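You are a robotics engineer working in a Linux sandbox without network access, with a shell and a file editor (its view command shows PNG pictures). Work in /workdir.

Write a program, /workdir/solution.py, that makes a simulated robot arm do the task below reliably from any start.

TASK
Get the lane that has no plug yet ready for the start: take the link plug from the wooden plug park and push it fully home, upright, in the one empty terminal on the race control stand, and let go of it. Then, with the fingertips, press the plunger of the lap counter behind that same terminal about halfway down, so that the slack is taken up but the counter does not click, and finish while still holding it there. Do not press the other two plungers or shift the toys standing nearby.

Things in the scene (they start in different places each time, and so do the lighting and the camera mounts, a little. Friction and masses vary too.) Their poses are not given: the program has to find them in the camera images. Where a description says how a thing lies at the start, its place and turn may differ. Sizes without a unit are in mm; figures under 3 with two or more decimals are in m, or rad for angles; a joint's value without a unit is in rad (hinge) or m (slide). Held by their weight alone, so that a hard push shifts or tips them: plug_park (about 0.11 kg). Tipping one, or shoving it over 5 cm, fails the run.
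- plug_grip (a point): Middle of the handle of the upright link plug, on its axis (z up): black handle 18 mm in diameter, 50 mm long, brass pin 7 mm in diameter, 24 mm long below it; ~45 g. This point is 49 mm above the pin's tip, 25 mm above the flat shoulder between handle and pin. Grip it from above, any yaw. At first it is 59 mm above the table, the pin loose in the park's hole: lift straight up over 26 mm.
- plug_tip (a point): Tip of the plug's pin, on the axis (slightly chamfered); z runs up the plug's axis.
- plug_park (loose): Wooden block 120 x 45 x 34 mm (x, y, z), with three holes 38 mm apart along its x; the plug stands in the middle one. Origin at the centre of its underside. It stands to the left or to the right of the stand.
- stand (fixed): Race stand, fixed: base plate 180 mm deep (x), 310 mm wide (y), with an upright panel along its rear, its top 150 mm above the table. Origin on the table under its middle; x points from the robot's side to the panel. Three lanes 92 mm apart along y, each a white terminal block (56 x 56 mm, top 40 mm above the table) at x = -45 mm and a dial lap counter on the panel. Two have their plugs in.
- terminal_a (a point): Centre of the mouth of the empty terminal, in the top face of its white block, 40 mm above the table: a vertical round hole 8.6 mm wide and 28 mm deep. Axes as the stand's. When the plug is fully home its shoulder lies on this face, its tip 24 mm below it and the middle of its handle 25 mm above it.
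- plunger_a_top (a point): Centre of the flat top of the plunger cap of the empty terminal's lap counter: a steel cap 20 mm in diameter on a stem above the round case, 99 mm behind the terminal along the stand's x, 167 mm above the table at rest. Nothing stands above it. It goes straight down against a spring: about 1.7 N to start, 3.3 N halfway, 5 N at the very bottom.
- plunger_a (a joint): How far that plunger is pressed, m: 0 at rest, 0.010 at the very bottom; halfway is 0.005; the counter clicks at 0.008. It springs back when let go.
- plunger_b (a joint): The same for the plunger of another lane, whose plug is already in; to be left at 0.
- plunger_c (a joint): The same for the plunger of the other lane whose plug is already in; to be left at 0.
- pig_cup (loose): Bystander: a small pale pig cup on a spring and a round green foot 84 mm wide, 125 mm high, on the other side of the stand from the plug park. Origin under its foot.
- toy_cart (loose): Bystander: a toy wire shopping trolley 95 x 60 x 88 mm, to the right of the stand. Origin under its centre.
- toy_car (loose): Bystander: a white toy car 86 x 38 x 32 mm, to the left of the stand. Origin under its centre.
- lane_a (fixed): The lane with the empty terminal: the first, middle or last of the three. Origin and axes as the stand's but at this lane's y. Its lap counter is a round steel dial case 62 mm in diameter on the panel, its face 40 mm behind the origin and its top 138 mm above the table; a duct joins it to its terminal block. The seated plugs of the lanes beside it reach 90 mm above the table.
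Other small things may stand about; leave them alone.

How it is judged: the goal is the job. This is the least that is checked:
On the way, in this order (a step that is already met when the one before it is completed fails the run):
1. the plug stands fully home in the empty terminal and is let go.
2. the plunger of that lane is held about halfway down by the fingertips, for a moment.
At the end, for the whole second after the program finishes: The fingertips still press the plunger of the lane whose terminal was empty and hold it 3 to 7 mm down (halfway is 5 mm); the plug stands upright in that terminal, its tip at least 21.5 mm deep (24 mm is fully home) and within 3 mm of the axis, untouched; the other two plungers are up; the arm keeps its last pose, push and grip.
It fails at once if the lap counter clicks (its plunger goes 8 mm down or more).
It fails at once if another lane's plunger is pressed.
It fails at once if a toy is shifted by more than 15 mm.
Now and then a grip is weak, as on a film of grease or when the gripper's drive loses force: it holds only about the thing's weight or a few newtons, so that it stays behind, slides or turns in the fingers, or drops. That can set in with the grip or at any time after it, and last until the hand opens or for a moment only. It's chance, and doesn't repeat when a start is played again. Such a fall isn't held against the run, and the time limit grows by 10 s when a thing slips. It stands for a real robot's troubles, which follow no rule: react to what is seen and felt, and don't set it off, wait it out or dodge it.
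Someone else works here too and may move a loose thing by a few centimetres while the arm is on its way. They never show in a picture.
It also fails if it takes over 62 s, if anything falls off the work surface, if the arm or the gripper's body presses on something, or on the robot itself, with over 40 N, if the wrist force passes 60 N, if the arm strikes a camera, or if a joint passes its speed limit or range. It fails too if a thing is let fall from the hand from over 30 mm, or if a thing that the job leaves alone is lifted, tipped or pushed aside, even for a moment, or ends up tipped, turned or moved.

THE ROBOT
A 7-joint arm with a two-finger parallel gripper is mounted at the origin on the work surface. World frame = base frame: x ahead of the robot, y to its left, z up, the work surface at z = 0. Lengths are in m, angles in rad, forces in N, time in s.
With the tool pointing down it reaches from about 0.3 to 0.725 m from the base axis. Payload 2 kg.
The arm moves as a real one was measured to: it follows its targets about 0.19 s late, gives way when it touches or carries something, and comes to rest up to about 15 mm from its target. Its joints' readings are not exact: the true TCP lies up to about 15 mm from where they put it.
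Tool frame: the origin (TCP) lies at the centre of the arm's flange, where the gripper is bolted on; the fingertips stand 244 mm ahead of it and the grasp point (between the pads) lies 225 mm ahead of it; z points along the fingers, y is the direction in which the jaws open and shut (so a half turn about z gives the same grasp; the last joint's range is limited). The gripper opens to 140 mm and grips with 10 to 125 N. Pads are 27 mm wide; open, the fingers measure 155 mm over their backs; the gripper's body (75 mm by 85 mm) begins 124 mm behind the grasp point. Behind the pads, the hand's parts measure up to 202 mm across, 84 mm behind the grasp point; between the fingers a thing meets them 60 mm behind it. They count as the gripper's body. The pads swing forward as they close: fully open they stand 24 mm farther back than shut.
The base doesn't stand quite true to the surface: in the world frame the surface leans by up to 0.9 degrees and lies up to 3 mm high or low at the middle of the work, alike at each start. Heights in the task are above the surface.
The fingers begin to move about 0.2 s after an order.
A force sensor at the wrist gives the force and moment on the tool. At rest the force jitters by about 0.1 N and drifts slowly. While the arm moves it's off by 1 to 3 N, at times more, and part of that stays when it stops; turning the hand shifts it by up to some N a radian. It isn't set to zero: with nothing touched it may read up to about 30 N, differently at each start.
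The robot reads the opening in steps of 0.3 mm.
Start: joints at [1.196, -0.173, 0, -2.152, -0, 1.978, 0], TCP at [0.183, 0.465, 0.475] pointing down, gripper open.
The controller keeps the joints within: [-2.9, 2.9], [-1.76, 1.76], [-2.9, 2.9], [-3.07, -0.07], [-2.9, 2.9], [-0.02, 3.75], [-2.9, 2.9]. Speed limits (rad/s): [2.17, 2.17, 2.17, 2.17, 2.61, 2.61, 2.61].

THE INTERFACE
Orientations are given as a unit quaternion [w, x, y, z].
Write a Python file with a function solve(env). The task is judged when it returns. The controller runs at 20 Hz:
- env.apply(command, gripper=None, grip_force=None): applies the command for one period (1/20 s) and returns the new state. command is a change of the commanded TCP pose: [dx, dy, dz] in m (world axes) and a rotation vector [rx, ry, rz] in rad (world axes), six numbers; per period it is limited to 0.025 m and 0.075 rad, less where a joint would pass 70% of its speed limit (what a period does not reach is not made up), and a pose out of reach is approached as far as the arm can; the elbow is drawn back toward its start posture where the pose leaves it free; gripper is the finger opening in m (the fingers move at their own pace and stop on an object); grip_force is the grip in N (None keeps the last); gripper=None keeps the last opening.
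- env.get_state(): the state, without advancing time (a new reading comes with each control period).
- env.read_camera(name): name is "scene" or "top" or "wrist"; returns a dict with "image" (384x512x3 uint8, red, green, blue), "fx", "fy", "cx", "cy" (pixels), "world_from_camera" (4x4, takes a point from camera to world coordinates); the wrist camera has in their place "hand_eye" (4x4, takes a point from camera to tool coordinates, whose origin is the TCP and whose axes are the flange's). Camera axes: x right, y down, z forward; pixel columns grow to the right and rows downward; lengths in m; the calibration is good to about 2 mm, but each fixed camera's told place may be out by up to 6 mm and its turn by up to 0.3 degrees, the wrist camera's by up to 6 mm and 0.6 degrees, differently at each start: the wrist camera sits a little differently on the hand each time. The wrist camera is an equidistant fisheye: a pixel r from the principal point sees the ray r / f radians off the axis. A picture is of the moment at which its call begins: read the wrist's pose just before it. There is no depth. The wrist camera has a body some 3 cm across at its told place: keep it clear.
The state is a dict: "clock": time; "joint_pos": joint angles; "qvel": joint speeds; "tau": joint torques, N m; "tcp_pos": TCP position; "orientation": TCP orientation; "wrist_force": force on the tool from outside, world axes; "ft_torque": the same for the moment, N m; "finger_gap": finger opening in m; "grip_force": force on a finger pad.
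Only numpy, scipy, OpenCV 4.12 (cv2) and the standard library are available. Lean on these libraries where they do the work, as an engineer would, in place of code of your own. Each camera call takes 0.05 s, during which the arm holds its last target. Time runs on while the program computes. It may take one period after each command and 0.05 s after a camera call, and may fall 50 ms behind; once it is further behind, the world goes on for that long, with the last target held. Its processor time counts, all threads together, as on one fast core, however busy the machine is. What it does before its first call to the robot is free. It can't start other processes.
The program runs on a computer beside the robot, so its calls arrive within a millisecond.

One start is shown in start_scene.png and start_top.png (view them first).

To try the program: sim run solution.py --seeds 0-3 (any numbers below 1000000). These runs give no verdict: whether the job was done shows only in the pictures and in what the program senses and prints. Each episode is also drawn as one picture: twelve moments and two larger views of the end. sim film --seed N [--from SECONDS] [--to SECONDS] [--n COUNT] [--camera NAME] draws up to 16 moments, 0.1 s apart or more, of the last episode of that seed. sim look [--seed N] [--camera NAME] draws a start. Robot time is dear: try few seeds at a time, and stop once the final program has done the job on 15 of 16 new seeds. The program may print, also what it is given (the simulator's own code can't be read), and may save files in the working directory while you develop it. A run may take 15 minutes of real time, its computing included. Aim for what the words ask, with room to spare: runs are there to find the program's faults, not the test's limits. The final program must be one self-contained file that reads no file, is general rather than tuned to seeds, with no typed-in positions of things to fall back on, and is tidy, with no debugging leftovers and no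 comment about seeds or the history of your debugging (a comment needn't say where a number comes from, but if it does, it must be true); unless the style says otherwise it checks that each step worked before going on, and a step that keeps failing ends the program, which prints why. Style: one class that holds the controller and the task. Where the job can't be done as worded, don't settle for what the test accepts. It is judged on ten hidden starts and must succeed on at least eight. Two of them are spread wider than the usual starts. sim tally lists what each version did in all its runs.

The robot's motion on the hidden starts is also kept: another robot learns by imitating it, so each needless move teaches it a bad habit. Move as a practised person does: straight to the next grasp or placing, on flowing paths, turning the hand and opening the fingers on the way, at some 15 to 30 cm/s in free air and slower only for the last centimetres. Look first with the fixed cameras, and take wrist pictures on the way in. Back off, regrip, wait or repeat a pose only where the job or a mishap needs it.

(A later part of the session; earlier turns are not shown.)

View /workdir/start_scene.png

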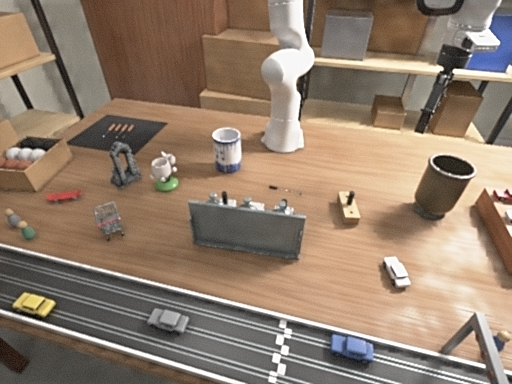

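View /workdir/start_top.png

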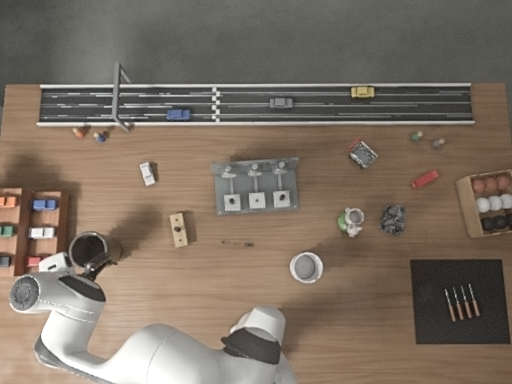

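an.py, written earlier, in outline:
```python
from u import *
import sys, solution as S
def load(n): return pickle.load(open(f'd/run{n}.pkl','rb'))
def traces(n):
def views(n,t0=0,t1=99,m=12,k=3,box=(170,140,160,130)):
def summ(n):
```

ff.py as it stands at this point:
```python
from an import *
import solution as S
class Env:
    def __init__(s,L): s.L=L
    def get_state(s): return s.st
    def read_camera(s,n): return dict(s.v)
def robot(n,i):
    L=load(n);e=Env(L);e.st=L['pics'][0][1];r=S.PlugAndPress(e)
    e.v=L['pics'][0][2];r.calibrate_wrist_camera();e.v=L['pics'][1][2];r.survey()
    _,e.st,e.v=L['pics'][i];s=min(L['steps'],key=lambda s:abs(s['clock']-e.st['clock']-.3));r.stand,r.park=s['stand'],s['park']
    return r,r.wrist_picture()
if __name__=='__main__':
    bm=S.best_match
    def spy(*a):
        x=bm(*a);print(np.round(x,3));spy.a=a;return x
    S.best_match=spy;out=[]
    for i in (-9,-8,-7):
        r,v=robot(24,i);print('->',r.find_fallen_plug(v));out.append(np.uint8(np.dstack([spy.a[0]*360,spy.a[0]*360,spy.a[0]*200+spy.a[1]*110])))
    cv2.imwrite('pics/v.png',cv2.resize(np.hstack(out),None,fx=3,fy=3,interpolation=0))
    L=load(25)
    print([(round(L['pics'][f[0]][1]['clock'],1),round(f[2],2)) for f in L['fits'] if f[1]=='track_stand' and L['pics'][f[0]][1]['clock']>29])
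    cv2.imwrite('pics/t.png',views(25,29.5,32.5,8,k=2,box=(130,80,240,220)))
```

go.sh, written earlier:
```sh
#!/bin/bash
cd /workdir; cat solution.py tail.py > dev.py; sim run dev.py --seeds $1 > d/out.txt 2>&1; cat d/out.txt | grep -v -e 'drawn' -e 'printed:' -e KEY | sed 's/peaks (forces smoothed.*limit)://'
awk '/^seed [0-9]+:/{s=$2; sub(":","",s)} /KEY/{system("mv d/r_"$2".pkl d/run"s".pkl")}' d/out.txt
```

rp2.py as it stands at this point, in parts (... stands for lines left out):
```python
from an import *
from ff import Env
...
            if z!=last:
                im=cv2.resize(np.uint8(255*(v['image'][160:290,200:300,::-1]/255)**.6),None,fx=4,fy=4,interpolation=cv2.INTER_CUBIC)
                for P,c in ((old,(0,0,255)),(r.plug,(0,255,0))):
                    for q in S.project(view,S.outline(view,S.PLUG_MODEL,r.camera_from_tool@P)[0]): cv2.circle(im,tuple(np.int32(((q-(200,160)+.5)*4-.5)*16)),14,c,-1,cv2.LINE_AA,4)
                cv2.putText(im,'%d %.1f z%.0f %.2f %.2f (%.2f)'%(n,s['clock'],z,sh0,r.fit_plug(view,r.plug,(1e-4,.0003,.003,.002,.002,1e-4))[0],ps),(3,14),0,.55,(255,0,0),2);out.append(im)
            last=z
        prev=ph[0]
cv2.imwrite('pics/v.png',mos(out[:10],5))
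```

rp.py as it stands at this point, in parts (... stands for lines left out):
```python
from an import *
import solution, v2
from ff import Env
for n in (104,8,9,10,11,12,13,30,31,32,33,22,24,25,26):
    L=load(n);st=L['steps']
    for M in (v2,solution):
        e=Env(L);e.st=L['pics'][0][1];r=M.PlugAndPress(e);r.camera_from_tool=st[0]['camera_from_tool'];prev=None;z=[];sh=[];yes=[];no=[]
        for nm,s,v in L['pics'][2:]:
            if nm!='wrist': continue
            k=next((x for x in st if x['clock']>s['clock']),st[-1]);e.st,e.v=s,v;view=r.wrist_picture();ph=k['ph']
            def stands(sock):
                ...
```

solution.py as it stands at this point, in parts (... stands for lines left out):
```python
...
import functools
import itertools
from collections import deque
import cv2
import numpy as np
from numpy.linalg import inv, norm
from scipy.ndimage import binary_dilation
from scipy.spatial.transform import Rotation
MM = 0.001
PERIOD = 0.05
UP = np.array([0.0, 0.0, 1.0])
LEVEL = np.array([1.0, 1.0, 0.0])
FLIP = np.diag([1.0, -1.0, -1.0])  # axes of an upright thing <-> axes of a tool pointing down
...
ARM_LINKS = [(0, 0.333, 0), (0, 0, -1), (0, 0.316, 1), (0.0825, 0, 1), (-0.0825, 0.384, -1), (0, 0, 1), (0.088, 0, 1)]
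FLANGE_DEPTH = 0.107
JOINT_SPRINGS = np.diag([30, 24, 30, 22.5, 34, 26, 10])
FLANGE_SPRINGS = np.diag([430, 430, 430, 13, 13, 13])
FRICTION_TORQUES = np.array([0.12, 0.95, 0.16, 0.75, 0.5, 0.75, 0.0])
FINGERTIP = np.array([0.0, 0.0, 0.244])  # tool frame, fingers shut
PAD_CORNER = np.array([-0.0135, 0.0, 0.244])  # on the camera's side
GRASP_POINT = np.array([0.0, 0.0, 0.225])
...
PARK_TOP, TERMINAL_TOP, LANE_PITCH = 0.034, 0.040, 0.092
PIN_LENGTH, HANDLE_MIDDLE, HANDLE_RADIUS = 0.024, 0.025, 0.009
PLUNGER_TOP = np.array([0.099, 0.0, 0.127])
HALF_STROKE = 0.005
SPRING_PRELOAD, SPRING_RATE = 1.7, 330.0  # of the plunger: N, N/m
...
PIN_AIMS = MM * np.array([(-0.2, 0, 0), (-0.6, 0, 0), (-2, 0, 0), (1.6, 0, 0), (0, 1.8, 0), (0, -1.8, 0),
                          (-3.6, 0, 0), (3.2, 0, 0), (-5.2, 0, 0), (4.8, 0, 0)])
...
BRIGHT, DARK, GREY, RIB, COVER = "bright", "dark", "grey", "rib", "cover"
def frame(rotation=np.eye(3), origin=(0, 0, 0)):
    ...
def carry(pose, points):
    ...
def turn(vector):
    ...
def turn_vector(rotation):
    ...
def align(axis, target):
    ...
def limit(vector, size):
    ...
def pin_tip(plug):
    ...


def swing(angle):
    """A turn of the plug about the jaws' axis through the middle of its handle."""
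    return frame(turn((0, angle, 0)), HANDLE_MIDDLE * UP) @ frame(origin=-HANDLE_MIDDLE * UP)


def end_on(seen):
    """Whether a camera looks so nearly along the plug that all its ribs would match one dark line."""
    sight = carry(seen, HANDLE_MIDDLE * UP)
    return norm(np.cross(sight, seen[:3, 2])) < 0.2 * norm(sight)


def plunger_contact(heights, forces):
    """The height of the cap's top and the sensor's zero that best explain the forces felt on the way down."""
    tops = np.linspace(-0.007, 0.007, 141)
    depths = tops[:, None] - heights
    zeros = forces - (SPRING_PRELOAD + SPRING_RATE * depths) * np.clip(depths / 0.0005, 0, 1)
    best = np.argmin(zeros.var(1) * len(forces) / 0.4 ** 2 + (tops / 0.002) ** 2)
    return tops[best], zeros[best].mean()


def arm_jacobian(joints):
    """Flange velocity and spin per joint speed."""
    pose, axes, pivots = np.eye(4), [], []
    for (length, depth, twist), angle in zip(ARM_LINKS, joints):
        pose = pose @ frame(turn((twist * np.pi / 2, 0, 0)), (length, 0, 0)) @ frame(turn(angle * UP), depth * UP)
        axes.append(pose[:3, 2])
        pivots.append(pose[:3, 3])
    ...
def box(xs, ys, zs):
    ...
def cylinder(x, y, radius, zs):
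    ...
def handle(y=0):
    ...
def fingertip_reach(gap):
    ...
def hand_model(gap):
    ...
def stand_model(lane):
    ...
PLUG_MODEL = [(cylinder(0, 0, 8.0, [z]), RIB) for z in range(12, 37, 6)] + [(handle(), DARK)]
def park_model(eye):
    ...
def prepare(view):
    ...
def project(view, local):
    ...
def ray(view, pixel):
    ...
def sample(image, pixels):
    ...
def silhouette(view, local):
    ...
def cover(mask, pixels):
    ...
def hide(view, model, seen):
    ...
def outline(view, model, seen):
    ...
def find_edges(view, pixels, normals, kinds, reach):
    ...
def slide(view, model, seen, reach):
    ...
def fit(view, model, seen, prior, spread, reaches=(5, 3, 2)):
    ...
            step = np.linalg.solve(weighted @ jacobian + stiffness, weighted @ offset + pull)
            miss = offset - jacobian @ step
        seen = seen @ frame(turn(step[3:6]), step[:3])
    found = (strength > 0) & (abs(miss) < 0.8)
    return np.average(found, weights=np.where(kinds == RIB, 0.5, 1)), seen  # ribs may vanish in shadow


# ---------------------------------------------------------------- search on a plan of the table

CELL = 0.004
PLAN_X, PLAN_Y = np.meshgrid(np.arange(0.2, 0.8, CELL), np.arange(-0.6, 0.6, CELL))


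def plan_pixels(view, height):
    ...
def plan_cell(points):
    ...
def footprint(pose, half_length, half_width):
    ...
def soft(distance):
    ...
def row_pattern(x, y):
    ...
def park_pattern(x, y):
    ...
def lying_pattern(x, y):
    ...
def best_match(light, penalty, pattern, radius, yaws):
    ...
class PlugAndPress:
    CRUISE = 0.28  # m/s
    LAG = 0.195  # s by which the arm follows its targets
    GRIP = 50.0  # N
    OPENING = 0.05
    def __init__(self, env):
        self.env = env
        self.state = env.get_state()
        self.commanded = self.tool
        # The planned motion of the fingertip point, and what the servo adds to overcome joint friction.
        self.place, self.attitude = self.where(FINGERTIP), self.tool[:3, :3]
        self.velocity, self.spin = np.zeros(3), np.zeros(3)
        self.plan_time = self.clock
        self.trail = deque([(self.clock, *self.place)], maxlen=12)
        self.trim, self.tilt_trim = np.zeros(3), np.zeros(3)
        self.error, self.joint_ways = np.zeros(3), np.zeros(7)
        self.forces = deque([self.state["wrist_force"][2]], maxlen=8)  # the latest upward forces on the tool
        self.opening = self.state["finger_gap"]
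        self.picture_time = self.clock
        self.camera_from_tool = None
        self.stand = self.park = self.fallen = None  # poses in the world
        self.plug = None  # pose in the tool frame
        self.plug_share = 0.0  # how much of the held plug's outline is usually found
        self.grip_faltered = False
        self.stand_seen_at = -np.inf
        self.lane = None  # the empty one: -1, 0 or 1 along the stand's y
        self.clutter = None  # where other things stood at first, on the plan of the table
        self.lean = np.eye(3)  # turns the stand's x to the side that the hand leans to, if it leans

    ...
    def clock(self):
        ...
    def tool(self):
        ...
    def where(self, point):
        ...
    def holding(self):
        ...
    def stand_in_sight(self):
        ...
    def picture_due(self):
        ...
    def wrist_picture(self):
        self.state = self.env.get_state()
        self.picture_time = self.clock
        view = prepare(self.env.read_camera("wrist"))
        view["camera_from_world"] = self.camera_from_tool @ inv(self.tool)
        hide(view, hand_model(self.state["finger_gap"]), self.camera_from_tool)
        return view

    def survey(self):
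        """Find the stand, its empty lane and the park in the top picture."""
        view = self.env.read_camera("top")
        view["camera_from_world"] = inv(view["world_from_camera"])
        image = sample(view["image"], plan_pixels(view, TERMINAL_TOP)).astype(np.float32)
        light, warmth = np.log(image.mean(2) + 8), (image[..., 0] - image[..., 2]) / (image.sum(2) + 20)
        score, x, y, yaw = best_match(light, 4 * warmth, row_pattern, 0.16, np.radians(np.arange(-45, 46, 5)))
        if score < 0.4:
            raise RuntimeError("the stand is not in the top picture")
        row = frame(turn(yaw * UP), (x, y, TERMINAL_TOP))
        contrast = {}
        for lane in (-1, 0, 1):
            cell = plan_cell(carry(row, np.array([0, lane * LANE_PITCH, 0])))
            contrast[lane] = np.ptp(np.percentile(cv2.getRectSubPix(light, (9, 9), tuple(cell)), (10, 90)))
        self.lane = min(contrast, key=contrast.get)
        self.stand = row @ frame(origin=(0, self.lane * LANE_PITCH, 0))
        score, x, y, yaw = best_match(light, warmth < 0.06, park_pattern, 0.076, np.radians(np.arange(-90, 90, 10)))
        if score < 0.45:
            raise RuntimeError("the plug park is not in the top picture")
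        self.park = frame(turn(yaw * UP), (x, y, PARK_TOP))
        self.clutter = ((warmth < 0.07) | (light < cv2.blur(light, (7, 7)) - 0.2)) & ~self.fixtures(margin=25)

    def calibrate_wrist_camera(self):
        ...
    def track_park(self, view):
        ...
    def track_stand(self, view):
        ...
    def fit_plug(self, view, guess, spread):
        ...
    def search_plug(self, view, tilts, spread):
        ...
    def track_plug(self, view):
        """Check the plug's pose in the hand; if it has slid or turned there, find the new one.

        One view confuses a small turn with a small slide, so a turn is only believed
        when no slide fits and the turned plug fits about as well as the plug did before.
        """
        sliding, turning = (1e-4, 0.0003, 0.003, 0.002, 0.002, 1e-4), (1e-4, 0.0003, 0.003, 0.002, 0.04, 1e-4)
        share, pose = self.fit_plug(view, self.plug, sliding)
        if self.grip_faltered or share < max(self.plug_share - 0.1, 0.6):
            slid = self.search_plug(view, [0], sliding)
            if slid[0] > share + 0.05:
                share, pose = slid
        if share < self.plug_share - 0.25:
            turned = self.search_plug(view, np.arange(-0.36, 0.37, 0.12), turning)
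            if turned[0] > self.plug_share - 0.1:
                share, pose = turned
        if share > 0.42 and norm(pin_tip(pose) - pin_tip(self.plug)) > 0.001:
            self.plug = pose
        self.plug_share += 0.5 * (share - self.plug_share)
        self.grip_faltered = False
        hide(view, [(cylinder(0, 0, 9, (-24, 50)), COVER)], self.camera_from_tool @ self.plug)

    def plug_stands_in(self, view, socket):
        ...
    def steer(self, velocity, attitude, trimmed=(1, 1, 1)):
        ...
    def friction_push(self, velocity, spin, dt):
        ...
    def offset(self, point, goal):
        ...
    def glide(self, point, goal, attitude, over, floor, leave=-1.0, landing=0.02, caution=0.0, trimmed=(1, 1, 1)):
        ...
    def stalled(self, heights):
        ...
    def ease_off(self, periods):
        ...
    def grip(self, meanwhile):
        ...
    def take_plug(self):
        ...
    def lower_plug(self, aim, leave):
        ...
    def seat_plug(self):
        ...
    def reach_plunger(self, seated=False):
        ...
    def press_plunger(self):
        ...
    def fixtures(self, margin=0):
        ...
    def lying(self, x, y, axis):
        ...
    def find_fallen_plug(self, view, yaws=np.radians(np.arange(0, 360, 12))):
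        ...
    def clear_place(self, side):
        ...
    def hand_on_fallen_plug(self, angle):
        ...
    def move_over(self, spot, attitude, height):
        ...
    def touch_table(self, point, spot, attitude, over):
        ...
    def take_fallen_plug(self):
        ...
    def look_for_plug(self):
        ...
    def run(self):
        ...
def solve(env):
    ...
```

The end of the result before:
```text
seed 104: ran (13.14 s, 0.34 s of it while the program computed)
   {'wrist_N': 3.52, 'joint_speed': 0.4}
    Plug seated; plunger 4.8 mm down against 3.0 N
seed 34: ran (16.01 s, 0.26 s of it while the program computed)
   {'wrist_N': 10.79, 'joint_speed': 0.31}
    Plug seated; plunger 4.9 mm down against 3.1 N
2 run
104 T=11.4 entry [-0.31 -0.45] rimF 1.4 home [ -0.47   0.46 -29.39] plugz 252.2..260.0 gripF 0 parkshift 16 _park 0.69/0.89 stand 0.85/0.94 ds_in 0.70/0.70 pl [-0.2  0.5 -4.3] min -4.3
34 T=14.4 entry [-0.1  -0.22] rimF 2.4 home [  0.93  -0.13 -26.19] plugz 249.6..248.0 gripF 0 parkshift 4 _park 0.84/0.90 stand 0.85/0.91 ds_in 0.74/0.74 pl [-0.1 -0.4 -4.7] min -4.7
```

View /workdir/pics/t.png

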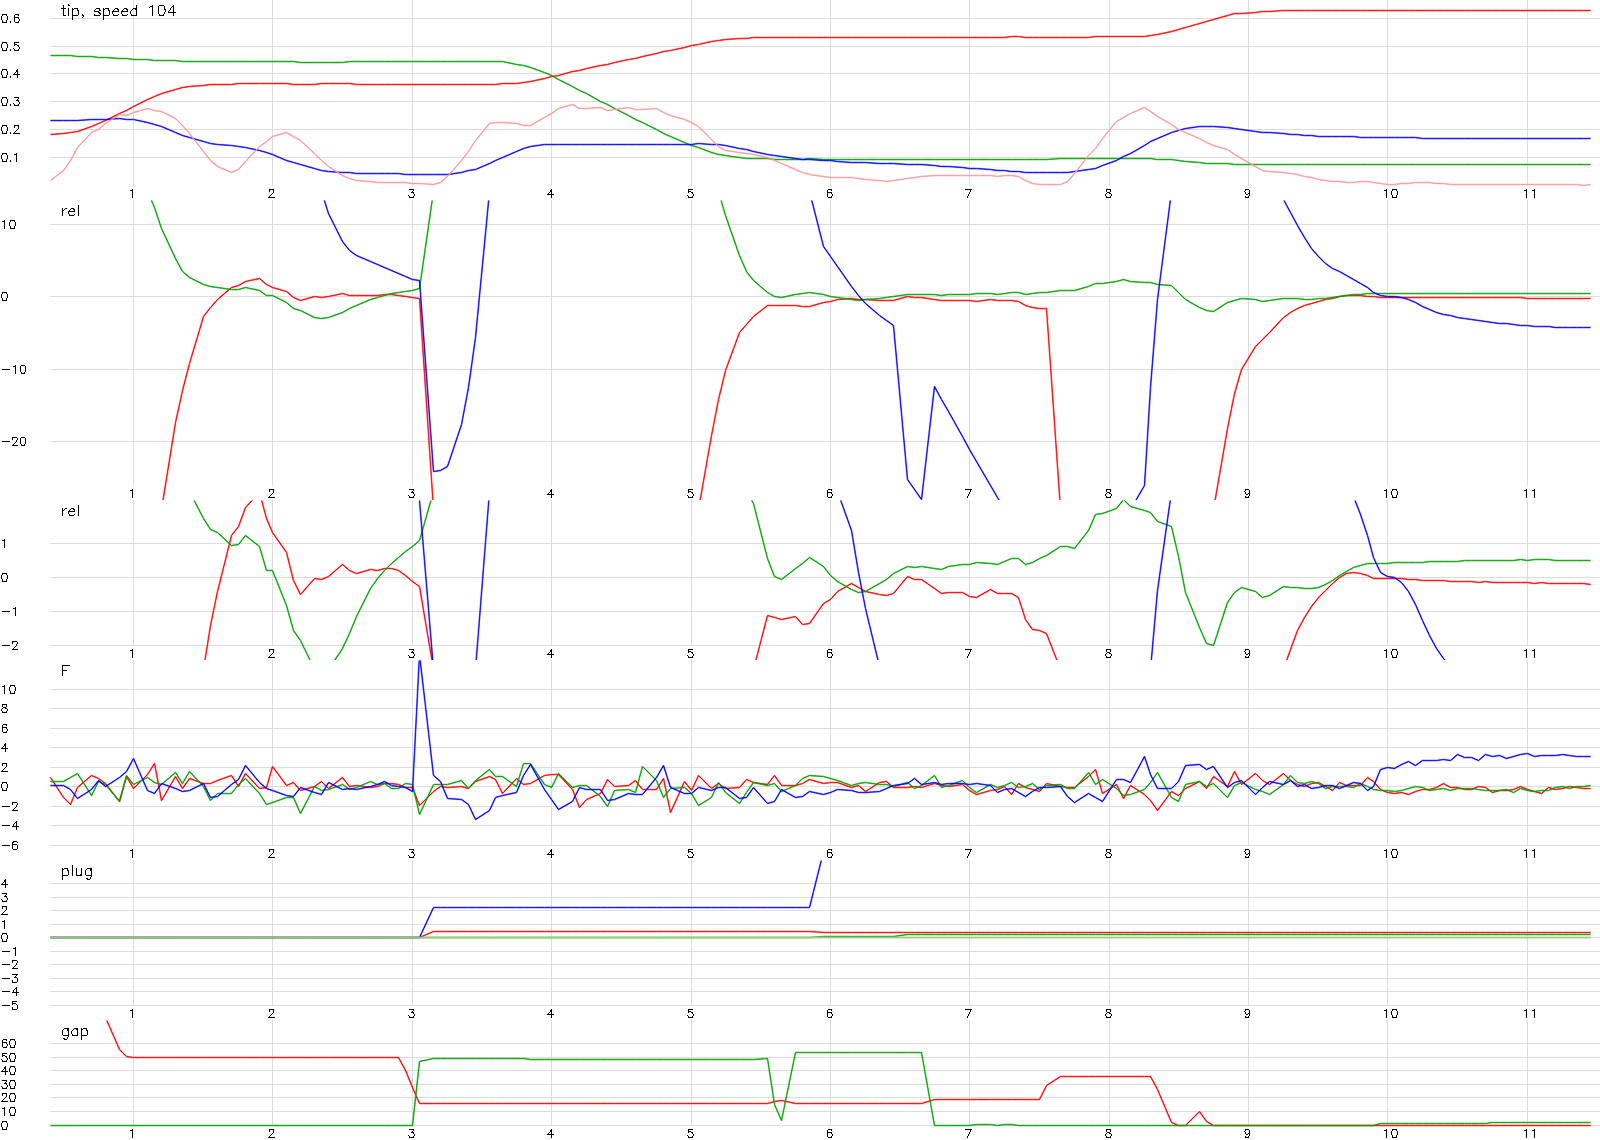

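```bash
cd /workdir && cat > rp3.py <<'E'
from an import *
n=int(sys.argv[1]);L=load(n);st=L['steps'];out=[]
for i,(nm,s,v) in enumerate(L['pics']):
    if nm!='wrist' or not float(sys.argv[2])<s['clock']<float(sys.argv[3]): continue
    f=[f for f in L['fits'] if f[0]==i and f[1]=='fit_plug'];k=next(x for x in st if x['clock']>s['clock'])
    if not f: continue
    view=S.prepare(dict(v));view['hidden']=np.unpackbits(f[0][5]).reshape(384,512)
    im=cv2.resize(np.uint8(255*(v['image'][180:280,205:290,::-1]/255)**.6),None,fx=4.5,fy=4.5,interpolation=cv2.INTER_CUBIC)
    for q in S.project(view,S.outline(view,S.PLUG_MODEL,k['camera_from_tool']@k['plug'])[0]): cv2.circle(im,tuple(np.int32(((q-(205,180)+.5)*4.5-.5)*16)),14,(0,255,0),-1,cv2.LINE_AA,4)
    cv2.putText(im,'%.1f z%.1f'%(s['clock'],k['plug'][2,3]*1e3),(3,14),0,.55,(255,0,0),2);out.append(im);print(round(s['clock'],1),[round(float(x[2]),2) for x in f][:20])
cv2.imwrite('pics/v.png',mos(out[:10],5))
E
python3 rp3.py 104 5.3 7.3
```

View /workdir/pics/v.png

```text
5.5 [0.47, 0.09, 0.05, 0.08, 0.05, 0.01, 0.53, 0.45, 0.47, 0.45, 0.17, 0.13, 0.13, 0.14, 0.25, 0.22, 0.22, 0.18, 0.13, 0.15]
5.7 [0.54, 0.05, 0.06, 0.05, 0.05, 0.04, 0.54, 0.54, 0.54, 0.54, 0.17, 0.17, 0.09, 0.16, 0.13, 0.14, 0.2, 0.23, 0.24, 0.32]
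5.8 [0.09, 0.14, 0.1, 0.11, 0.1, 0.05, 0.08, 0.06, 0.09, 0.49, 0.51, 0.51, 0.51, 0.16, 0.14, 0.25, 0.19, 0.21, 0.19, 0.32]
6.0 [0.49, 0.1, 0.07, 0.04, 0.07, 0.04, 0.51, 0.48, 0.49, 0.49, 0.16, 0.17, 0.19, 0.27, 0.21, 0.19, 0.38, 0.49, 0.46, 0.37]
6.2 [0.36, 0.1, 0.07, 0.05, 0.07, 0.04, 0.54, 0.36, 0.36, 0.38, 0.23, 0.21, 0.19, 0.35, 0.48, 0.44, 0.4, 0.33, 0.26, 0.26]
6.5 [0.36, 0.07, 0.06, 0.07, 0.08, 0.07, 0.47, 0.36, 0.36, 0.38, 0.17, 0.19, 0.17, 0.48, 0.41, 0.44, 0.25, 0.3, 0.25, 0.27]
6.7 [0.25, 0.42, 0.42, 0.09, 0.07, 0.36, 0.37, 0.35, 0.25, 0.2, 0.23, 0.21, 0.23, 0.23, 0.19, 0.18, 0.12, 0.12, 0.12, 0.12]
6.8 [0.19, 0.03, 0.08, 0.08, 0.3, 0.34, 0.3, 0.28, 0.19, 0.24, 0.26, 0.26, 0.18, 0.18, 0.26, 0.22, 0.16, 0.17, 0.14, 0.13]
7.0 [0.6, 0.07, 0.06, 0.06, 0.04, 0.13, 0.62, 0.6, 0.6, 0.59, 0.16, 0.18, 0.18, 0.2, 0.19, 0.22, 0.14, 0.18, 0.22, 0.19]
```

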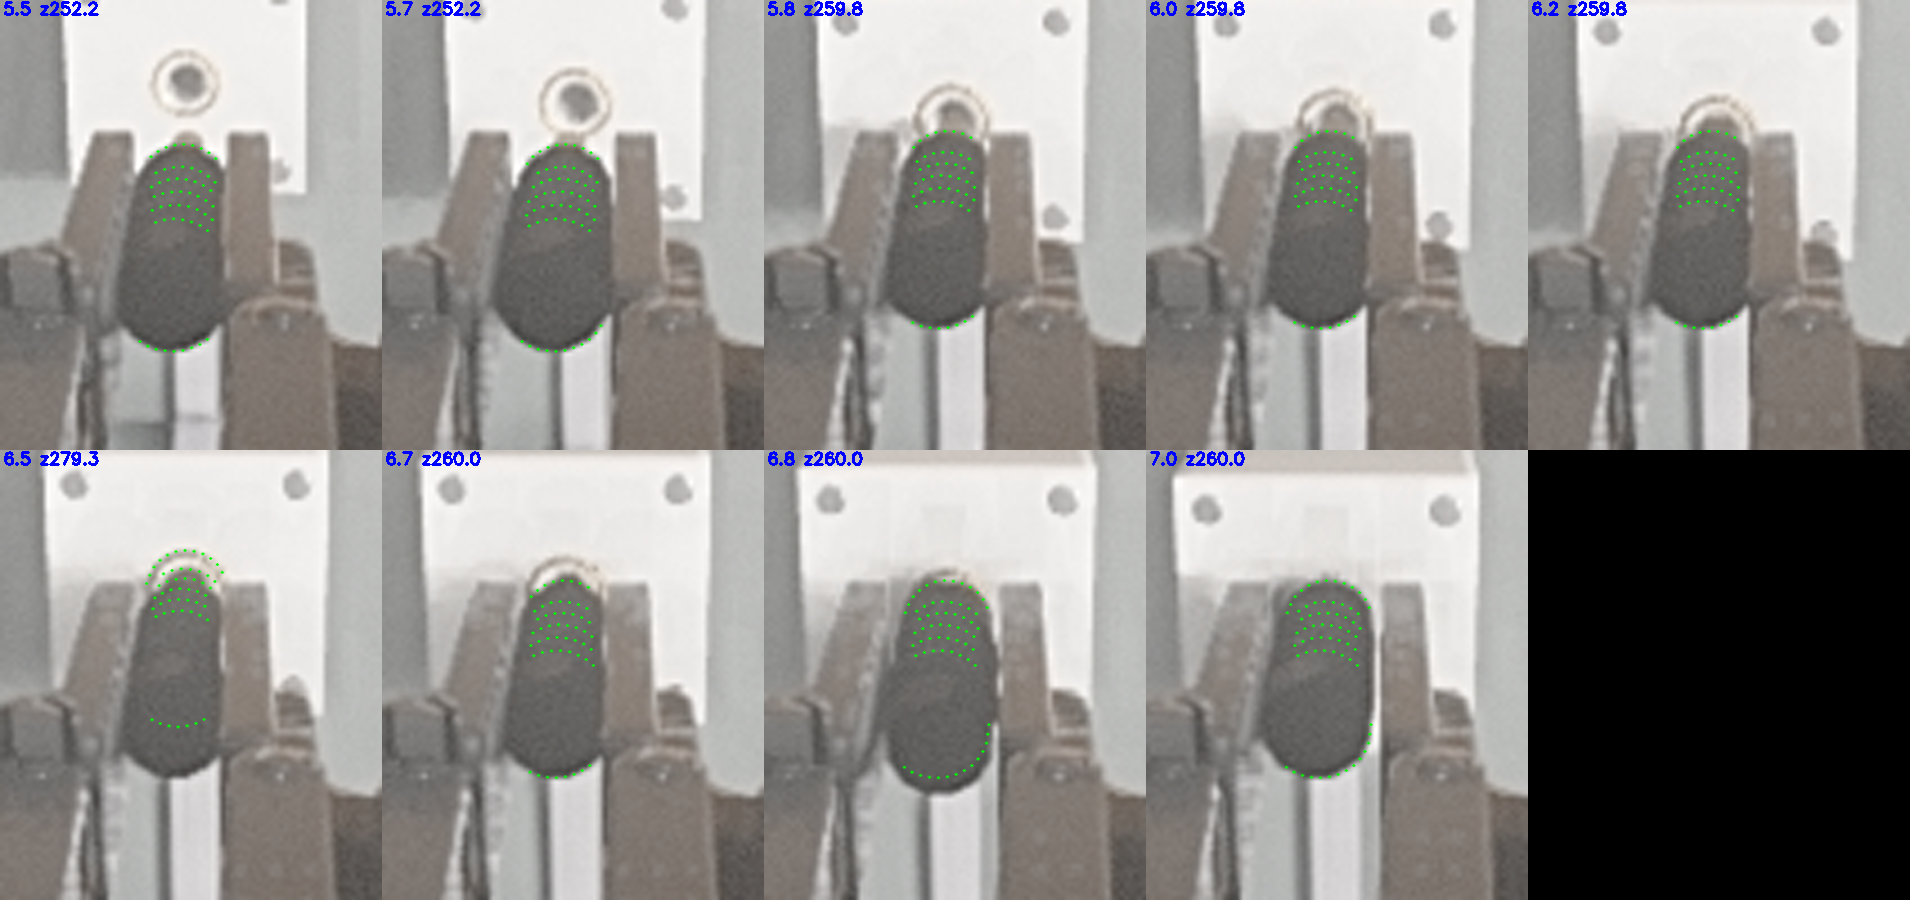

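```bash
cd /workdir && python3 - <<'E'
s=open('solution.py').read()
def rep(a,b):
    global s
    assert s.count(a)==1,a
    s=s.replace(a,b)
rep('''def end_on(seen):
    """Whether a camera looks so nearly along the plug that all its ribs would match one dark line."""
    sight = carry(seen, HANDLE_MIDDLE * UP)
    return norm(np.cross(sight, seen[:3, 2])) < 0.2 * norm(sight)


''','')
rep('''# ---------------------------------------------------------------- search on a plan''','''def end_on(seen):
    """Whether the camera looks so nearly along the plug that all its ribs would match one dark line."""
    sight = carry(seen, HANDLE_MIDDLE * UP)
    return norm(np.cross(sight, seen[:3, 2])) < 0.2 * norm(sight)


def plug_top_shows(view, seen):
    """Whether the top end of the plug's handle is where a pose puts it."""
    points, normals, kinds = outline(view, PLUG_MODEL, seen)
    top = carry(inv(seen), points)[:, 2] > 0.048
    if top.sum() < 5:
        return False
    offset, strength = find_edges(view, project(view, points[top]), normals[top], kinds[top], 2)
    return np.mean((strength > 0.5) & (abs(offset) < 1)) > 0.7


# ---------------------------------------------------------------- search on a plan''')
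rep('''        if self.grip_faltered or share < max(self.plug_share - 0.1, 0.6):
''','''        moved = not plug_top_shows(view, self.camera_from_tool @ pose)
        if moved and (self.grip_faltered or share < max(self.plug_share - 0.1, 0.6)):
''')
rep("        if share < self.plug_share - 0.25:","        if moved and share < self.plug_share - 0.25:")
open('solution.py','w').write(s)
E
sed -i 's/for n in (104,8,/for n in (104,34,8,/' rp.py; python3 rp.py | grep sol; awk 'length>120{print FILENAME": "FNR}' solution.py
```

```text
104 sol tip [276.2, 283.8] share 0.37 0.48 seated [0.69, 0.69, 0.71] look []
34 sol tip [273.6, 272.0] share 0.81 0.86 seated [0.74, 0.85, 0.8] look []
8 sol tip [275.5] share 0.82 0.88 seated [0.81, 0.81, 0.83] look []
9 sol tip [276.8] share 0.56 0.71 seated [0.78, 0.76, 0.76] look []
10 sol tip [277.3] share 0.81 0.90 seated [0.85, 0.93, 0.76] look []
11 sol tip [275.9] share 0.79 0.91 seated [0.88, 0.92, 0.84] look []
12 sol tip [277.2] share 0.78 0.90 seated [0.87, 0.66, 0.76] look []
13 sol tip [275.5] share 0.76 0.85 seated [0.92, 0.91, 0.89] look []
30 sol tip [276.0] share 0.75 0.88 seated [0.77, 0.77, 0.83] look []
31 sol tip [275.7] share 0.65 0.77 seated [0.89, 0.9, 0.78] look []
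32 sol tip [275.4] share 0.75 0.84 seated [0.78, 0.85, 0.68] look []
33 sol tip [276.2, 279.8] share 0.73 0.82 seated [0.81, 0.81, 0.83] look []
22 sol tip [271.5] share 0.63 0.77 seated [0.88, 0.92, 0.89] look [0.26, 0.19, 0.24, 0.0]
24 sol tip [269.2, 269.9] share 0.54 0.68 seated [0.57, 0.7, 0.76] look [0.17, 0.18, 0.17, 0.0]
25 sol tip [270.3] share 0.56 0.77 seated [0.84, 0.91, 0.9] look [0.15, 0.12, 0.0, 0.0]
26 sol tip [278.4] share 0.67 0.82 seated [0.86, 0.85, 0.7] look [0.22, 0.11, 0.07, 0.0]
```

```bash
cd /workdir && sim run solution.py --seeds 200-207 | tee d/f1.txt | grep -v -e printed: -e drawn | sed 's/peaks (forces smoothed.*limit)://'; sim tally | tail -1
```

```text
seed 200: ran (1.67 s, 0.27 s of it while the program computed)
   {'wrist_N': 0.05, 'joint_speed': 0.0}
    Stopped: the plug park is not in the top picture
seed 201: ran (13.31 s, 0.26 s of it while the program computed)
   {'wrist_N': 11.49, 'joint_speed': 0.33}
    Plug seated; plunger 4.8 mm down against 3.1 N
seed 202: ran (15.16 s, 0.26 s of it while the program computed)
   {'wrist_N': 7.69, 'joint_speed': 0.32}
    Plug seated; plunger 4.7 mm down against 3.1 N
seed 203: ran (13.81 s, 0.26 s of it while the program computed)
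   {'wrist_N': 5.82, 'joint_speed': 0.33}
    Plug seated; plunger 4.8 mm down against 3.2 N
seed 204: ran (13.07 s, 0.27 s of it while the program computed)
   {'wrist_N': 9.74, 'joint_speed': 0.32}
    Plug seated; plunger 5.0 mm down against 3.3 N
seed 205: ran (13.11 s, 0.26 s of it while the program computed)
   {'wrist_N': 9.68, 'joint_speed': 0.34}
    Plug seated; plunger 5.0 mm down against 3.1 N
seed 206: ran (15.54 s, 0.24 s of it while the program computed)
   {'wrist_N': 9.09, 'joint_speed': 0.35}
    Plug seated; plunger 4.8 mm down against 2.9 N
seed 207: ran (12.62 s, 0.28 s of it while the program computed)
   {'wrist_N': 7.67, 'joint_speed': 0.29}
    Plug seated; plunger 4.9 mm down against 3.4 N
8 run
version 18, solution.py as it stands: 8 runs, on seeds 200-207; peak wrist force 12 N, highest fall 0 mm, largest shift of a thing to be left alone 1 mm
```

```bash
cd /workdir && ./go.sh 200; python3 -c "
from an import *
L=load(200);cv2.imwrite('pics/v.png',cv2.resize(np.hstack([L['pics'][i][2]['image'][...,::-1] for i in (1,0)]),None,fx=2,fy=2,interpolation=cv2.INTER_CUBIC))"; ls d | head -100; cat grab.py
```

View /workdir/pics/v.png

```text
seed 200: ran (1.96 s, 0.26 s of it while the program computed)
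   {'wrist_N': 0.05, 'joint_speed': 0.0}
    Stopped: the plug park is not in the top picture
1 run
ex1_2357.pkl
ex1_2534.pkl
f1.txt
out.txt
run0.pkl
run1.pkl
run10.pkl
run104.pkl
run11.pkl
run12.pkl
run13.pkl
run14.pkl
run15.pkl
run2.pkl
run20.pkl
run200.pkl
run21.pkl
run22.pkl
run23.pkl
run24.pkl
run25.pkl
run26.pkl
run3.pkl
run30.pkl
run31.pkl
run32.pkl
run33.pkl
run34.pkl
run4.pkl
run5.pkl
run6.pkl
run7.pkl
run8.pkl
run9.pkl
s0.pkl
s1.pkl
s2.pkl
s3.pkl
s4.pkl
s5.pkl
s6.pkl
s7.pkl
import pickle, numpy as np, os, glob
def solve(env):
    s=env.get_state()
    c={n:env.read_camera(n) for n in ("scene","top","wrist")}
    k=len(glob.glob('d/start_*.pkl'))
    import time
    pickle.dump((s,c),open('d/start_%d_%d.pkl'%(k,os.getpid()),'wb'))
    np.set_printoptions(precision=4,suppress=True)
    print(k,os.getpid())
    if k<1:
        print(s)
        for n in c: print(n,{a:b for a,b in c[n].items() if a!='image'})
```

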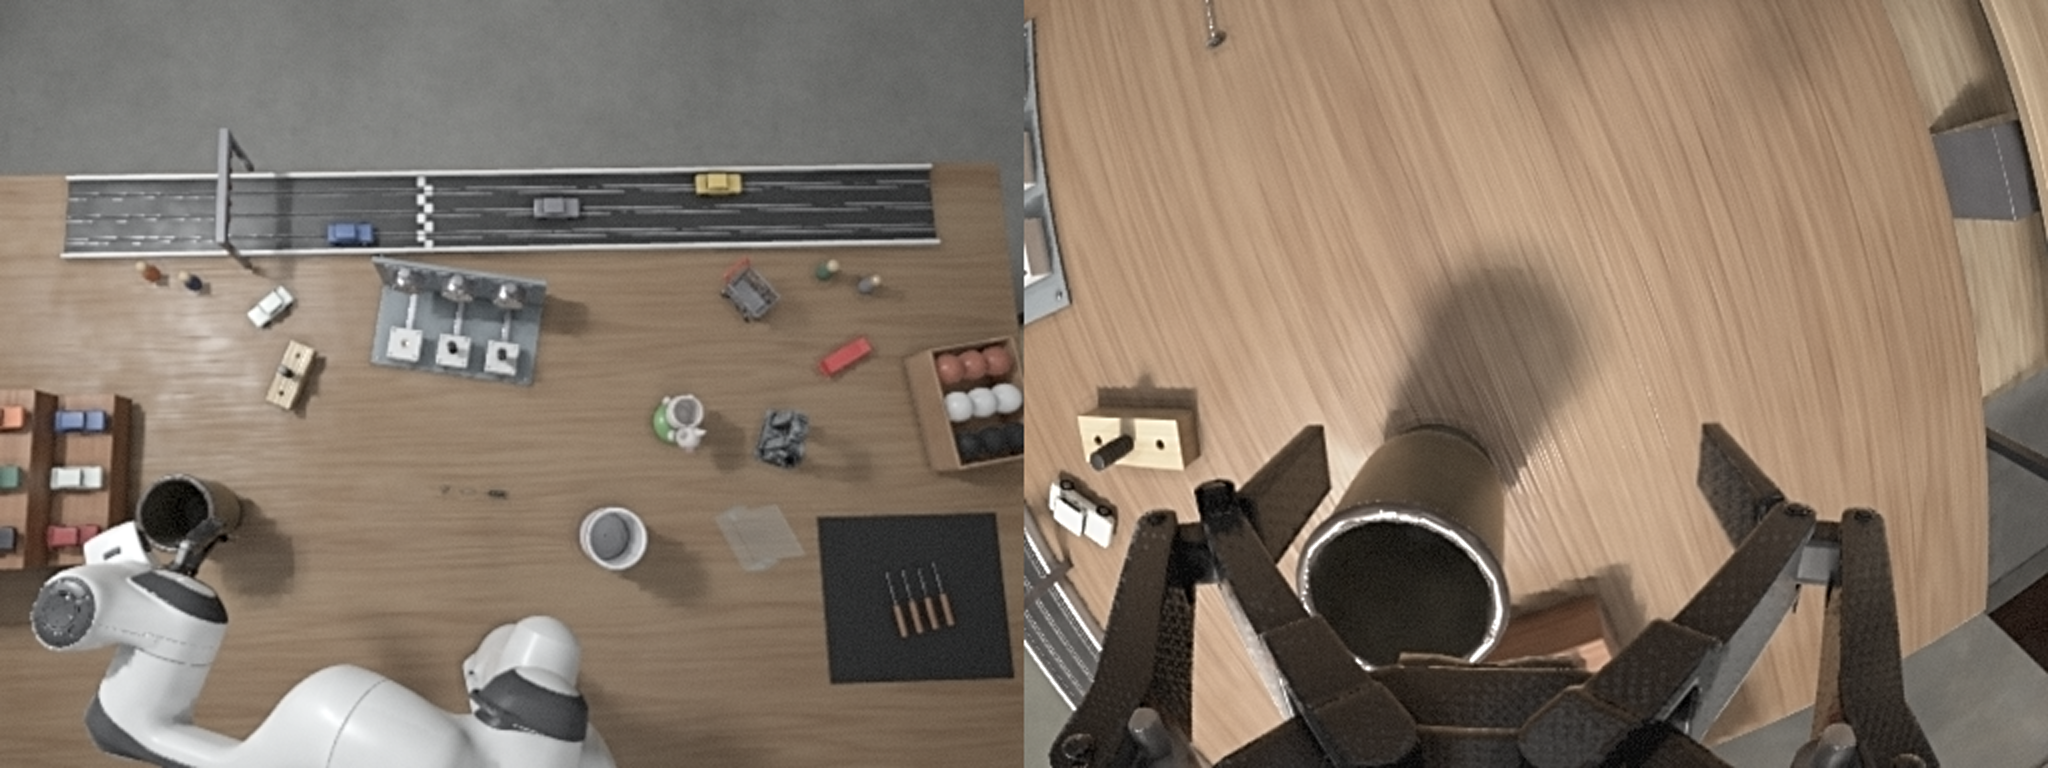

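```bash
cd /workdir && time sim look --seed 200 --camera top; ls -t pics | head -3; python3 -c "
from an import *
import glob,os
f=max(glob.glob('pics/*'),key=os.path.getmtime);print(f,cv2.imread(f).shape)
for n in (200,104,30,31): v=load(n)['pics'][1][2];print(v['fx'],v['world_from_camera'][:3].round(3).tolist())"
```

```text
picture: /workdir/pics/look_1.png
look_1.png
v.png
film_74_207.png
pics/look_1.png (384, 512, 3)
388.0271942970313 [[-0.023, -0.988, 0.155, 0.263], [-0.999, 0.018, -0.036, 0.039], [0.033, -0.156, -0.987, 1.463]]
388.0271942970313 [[0.007, -0.989, 0.149, 0.269], [-1.0, -0.009, -0.017, 0.019], [0.018, -0.148, -0.989, 1.439]]
388.0271942970313 [[-0.025, -0.984, 0.177, 0.249], [-1.0, 0.025, -0.005, 0.005], [0.0, -0.177, -0.984, 1.437]]
388.0271942970313 [[0.017, -0.982, 0.186, 0.247], [-0.999, -0.024, -0.033, 0.036], [0.037, -0.185, -0.982, 1.462]]

real	0m0.886s
user	0m0.031s
sys	0m0.000s
```

```bash
cd /workdir && mkdir -p tops && for s in $(seq 300 399); do f=$(sim look --seed $s --camera top | sed 's/picture: //'); mv $f tops/$s.png; done; cat > sv.py <<'E'
from an import *
from ff import Env
import glob
L=load(30)
def views_all():
    for f in sorted(glob.glob('d/run*.pkl')):
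        n=int(f[5:-4]);yield n,dict(load(n)['pics'][1][2])
    for f in sorted(glob.glob('tops/*.png')):
        yield int(f[5:-4]),dict(L['pics'][1][2],image=cv2.imread(f)[...,::-1].copy())
pickle.dump(list(views_all()),open('tops.pkl','wb'))
E
python3 sv.py; cat > sv2.py <<'E'
from an import *
from ff import Env
L=load(30);bm=S.best_match;rows=[]
for n,v in pickle.load(open('tops.pkl','rb')):
    e=Env(L);e.st=L['pics'][0][1];e.v=v;r=S.PlugAndPress(e);log=[]
    def spy(light,pen,*a):
        x=bm(light,pen,*a);y=bm(light,pen+5.*(np.hypot(S.PLAN_X-x[1],S.PLAN_Y-x[2])<.05)*(a[0] is S.park_pattern),*a) if a[0] is S.park_pattern else x;log.append((x,y));return x
    S.best_match=spy
    try:r.survey()
    except RuntimeError as ex: print(n,ex)
    x,y=log[-1];px=S.project(v,S.carry(inv(v['world_from_camera']),np.array([x[1],x[2],.034])))
    im=cv2.resize(cv2.getRectSubPix(v['image'][...,::-1].copy(),(48,48),tuple(px)),None,fx=3,fy=3,interpolation=cv2.INTER_CUBIC);cv2.putText(im,'%d %.2f %.2f'%(n,x[0],y[0]),(2,12),0,.45,(255,0,0),1)
    rows.append((x[0],y[0],log[0][0][0],n,im,x[1],x[2]))
rows.sort(key=lambda r:r[0]);print('stand min',np.sort([r[2] for r in rows])[:5]);print('runner-up max',np.sort([r[1] for r in rows])[-5:],'margin',np.sort([r[0]-r[1] for r in rows])[:6])
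print(np.min([r[5:] for r in rows],0),np.max([r[5:] for r in rows],0))
cv2.imwrite('pics/v.png',mos([r[4] for r in rows],13))
E
python3 sv2.py
```

View /workdir/pics/v.png

```text
200 the plug park is not in the top picture
stand min [0.71 0.71 0.71 0.71 0.72]
runner-up max [0.47 0.48 0.48 0.52 0.55] margin [0.05 0.15 0.16 0.16 0.17 0.18]
[ 0.29 -0.6 ] [0.72 0.46]
```

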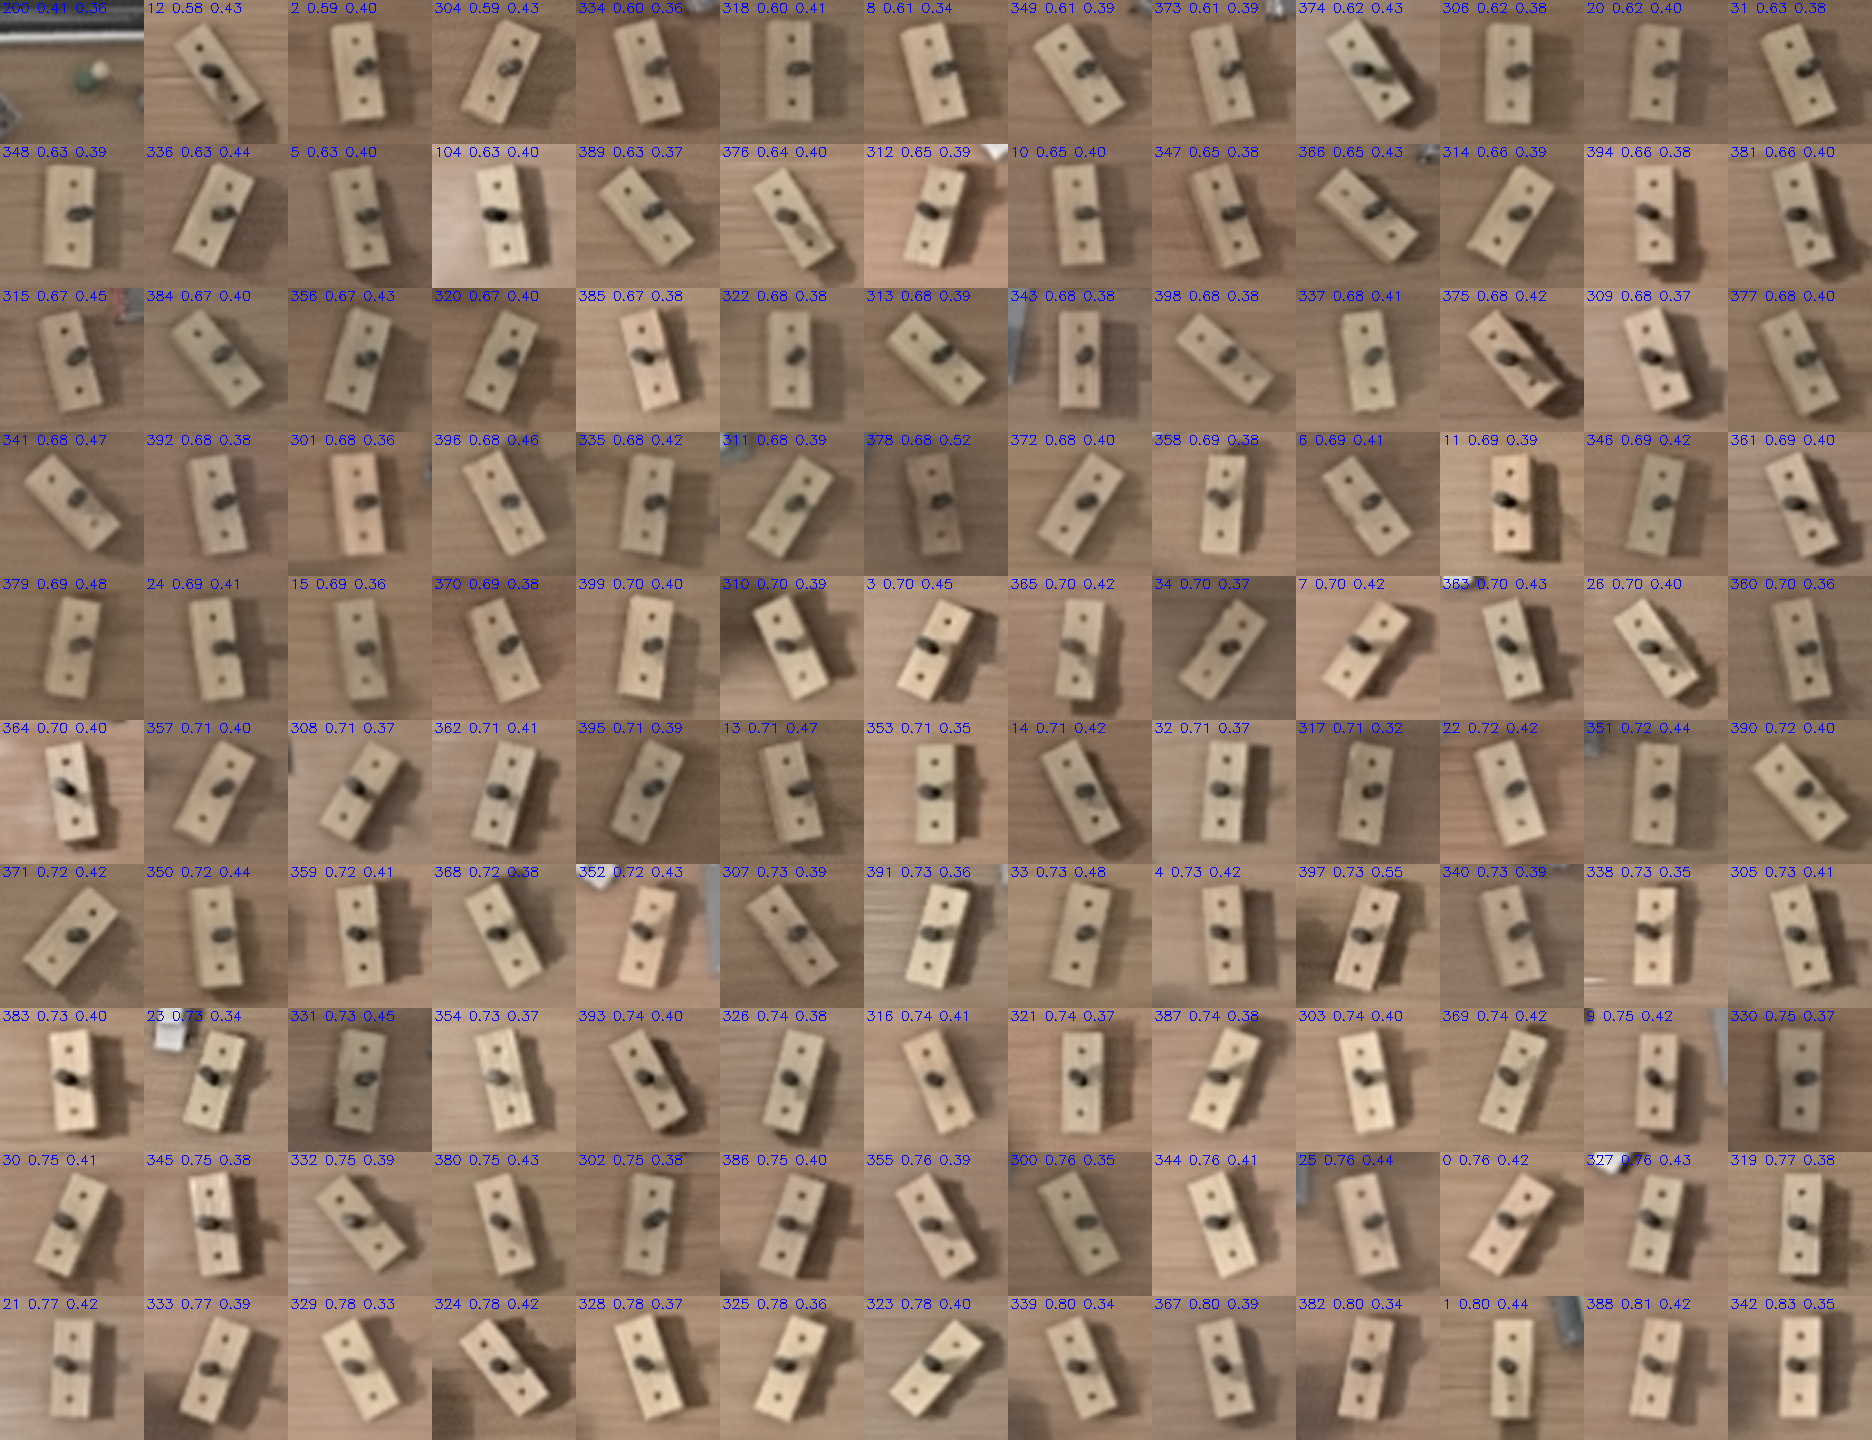

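```bash
cd /workdir && cat > sv3.py <<'E'
from an import *
V=pickle.load(open('tops.pkl','rb'));Y=np.radians(np.arange(-90,90,10));res={}
for n,v in V:
    v['camera_from_world']=inv(v['world_from_camera']);image=S.sample(v['image'],S.plan_pixels(v,.04)).astype(np.float32)
    light,w=np.log(image.mean(2)+8),(image[...,0]-image[...,2])/(image.sum(2)+20)
    yl=np.log(image[...,1]+8)+1.5*np.log((image[...,1]+8)/(image[...,2]+8))
    x0=S.best_match(light,w<.06,S.park_pattern,.076,Y) if n!=200 else S.best_match(yl,w<.03,S.park_pattern,.076,Y)
    near=np.hypot(S.PLAN_X-x0[1],S.PLAN_Y-x0[2])<.05
    if n==200: print(x0,np.percentile(w[near],(5,25,50,75,95)))
    for k,(a,b) in dict(w06=(light,w<.06),w045=(light,w<.045),w03=(light,w<.03),y06=(yl,w<.06),y045=(yl,w<.045),y03=(yl,w<.03)).items():
        t,f=S.best_match(a,b+5.*~near,S.park_pattern,.076,Y) if 0 else (None,None)
        n_=19;u,vv=np.meshgrid(*[S.CELL*np.arange(-n_,n_+1)]*2);pl=np.dstack([a,a**2,b]).astype(np.float32);best=-9
        for yaw in Y:
            sh,m=S.park_pattern(np.cos(yaw)*u+np.sin(yaw)*vv,np.cos(yaw)*vv-np.sin(yaw)*u);m/=m.sum();sh-=(sh*m).sum();sh/=np.sqrt((sh**2*m).sum());me,sq,c=cv2.split(cv2.filter2D(pl,-1,m))
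            best=np.maximum(best,cv2.filter2D(a,-1,sh*m)/np.sqrt(abs(sq-me**2)+.001)-c)
        res.setdefault(k,[]).append((n,best[near].max(),best[~near].max()))
for k,r in res.items():
    r=np.array(r);print(k,'true',np.sort(r[:,1])[:4].round(2),'false',np.sort(r[:,2])[-3:].round(2),'margin',np.sort(r[:,1]-r[:,2])[:5].round(2),'200:',r[r[:,0]==200,1:].round(2))
E
python3 sv3.py
```

```text
(np.float32(0.7745848), np.float64(0.5280000000000002), np.float64(0.4040000000000009), np.float64(-0.3490658503988659)) [0.04 0.05 0.06 0.07 0.13]
w06 true [0.26 0.58 0.59 0.59] false [0.53 0.55 0.55] margin [-0.15  0.11  0.11  0.12  0.12] 200: [[0.26 0.41]]
w045 true [0.58 0.59 0.59 0.6 ] false [0.53 0.55 0.56] margin [0.11 0.11 0.12 0.12 0.13] 200: [[0.71 0.45]]
w03 true [0.58 0.59 0.59 0.6 ] false [0.53 0.55 0.56] margin [0.11 0.11 0.12 0.12 0.13] 200: [[0.76 0.48]]
y06 true [0.27 0.56 0.58 0.58] false [0.51 0.53 0.53] margin [-0.12  0.1   0.11  0.12  0.12] 200: [[0.27 0.4 ]]
y045 true [0.56 0.58 0.58 0.59] false [0.51 0.53 0.53] margin [0.1  0.11 0.12 0.12 0.13] 200: [[0.72 0.45]]
y03 true [0.56 0.58 0.58 0.59] false [0.51 0.53 0.53] margin [0.1  0.11 0.12 0.12 0.13] 200: [[0.77 0.48]]
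```

```bash
cd /workdir && sed -i 's/best_match(light, warmth < 0.06, park_pattern/best_match(light, warmth < 0.03, park_pattern/' solution.py && cat > sv4.py <<'E'
from an import *
from ff import Env
L=load(30);bm=S.best_match;rows=[];ptp=np.ptp;lanes=[]
for n,v in pickle.load(open('tops.pkl','rb')):
    e=Env(L);e.st=L['pics'][0][1];e.v=v;r=S.PlugAndPress(e);log=[];c=[]
    def spy(light,pen,*a):
        x=bm(light,pen,*a)
        if a[0] is S.park_pattern: log.append((x,bm(light,pen+5.*(np.hypot(S.PLAN_X-x[1],S.PLAN_Y-x[2])<.05),*a)))
        return x
    S.best_match=spy
    def p(a): c.append(ptp(a));return c[-1]
    np.ptp=p;r.survey();np.ptp=ptp
    x,y=log[0];rows.append((x[0]-y[0],n,*x[:3],*y[:3]));lanes.append((n,*np.sort(c)[:2],np.degrees(np.arctan2(r.stand[1,0],r.stand[0,0])),*r.stand[:2,3]))
rows=np.array(sorted(rows));print(rows[:8].round(2));print('park r',np.hypot(rows[:,3],rows[:,4]).min(),np.hypot(rows[:,3],rows[:,4]).max())
l=np.array(lanes);print(l[np.argsort(l[:,2]-l[:,1])[:4]].round(2),l.min(0),l.max(0))
E
python3 sv4.py
```

```text
[[  0.15  12.     0.58   0.39   0.39   0.43   0.72   0.48]
 [  0.16 304.     0.59   0.44  -0.45   0.44   0.58  -0.13]
 [  0.16 378.     0.68   0.43  -0.3    0.52   0.8    0.46]
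 [  0.17 397.     0.73   0.4    0.33   0.56   0.8    0.48]
 [  0.18 374.     0.62   0.33   0.37   0.43   0.33   0.01]
 [  0.19   2.     0.59   0.51  -0.32   0.4    0.31   0.02]
 [  0.19 336.     0.63   0.39  -0.44   0.44   0.33   0.1 ]
 [  0.2  318.     0.6    0.38  -0.4    0.41   0.76  -0.16]]
park r 0.41694124286282824 0.7171499145924799
[[329.     0.18   0.66  15.     0.48  -0.08]
 [  6.     0.19   0.67  -5.     0.54   0.16]
 [339.     0.18   0.68  10.     0.46  -0.15]
 [367.     0.15   0.65   0.     0.55  -0.1 ]] [  0.     0.1    0.65 -15.     0.36  -0.26] [399.     0.29   1.09  15.     0.63   0.21]
```

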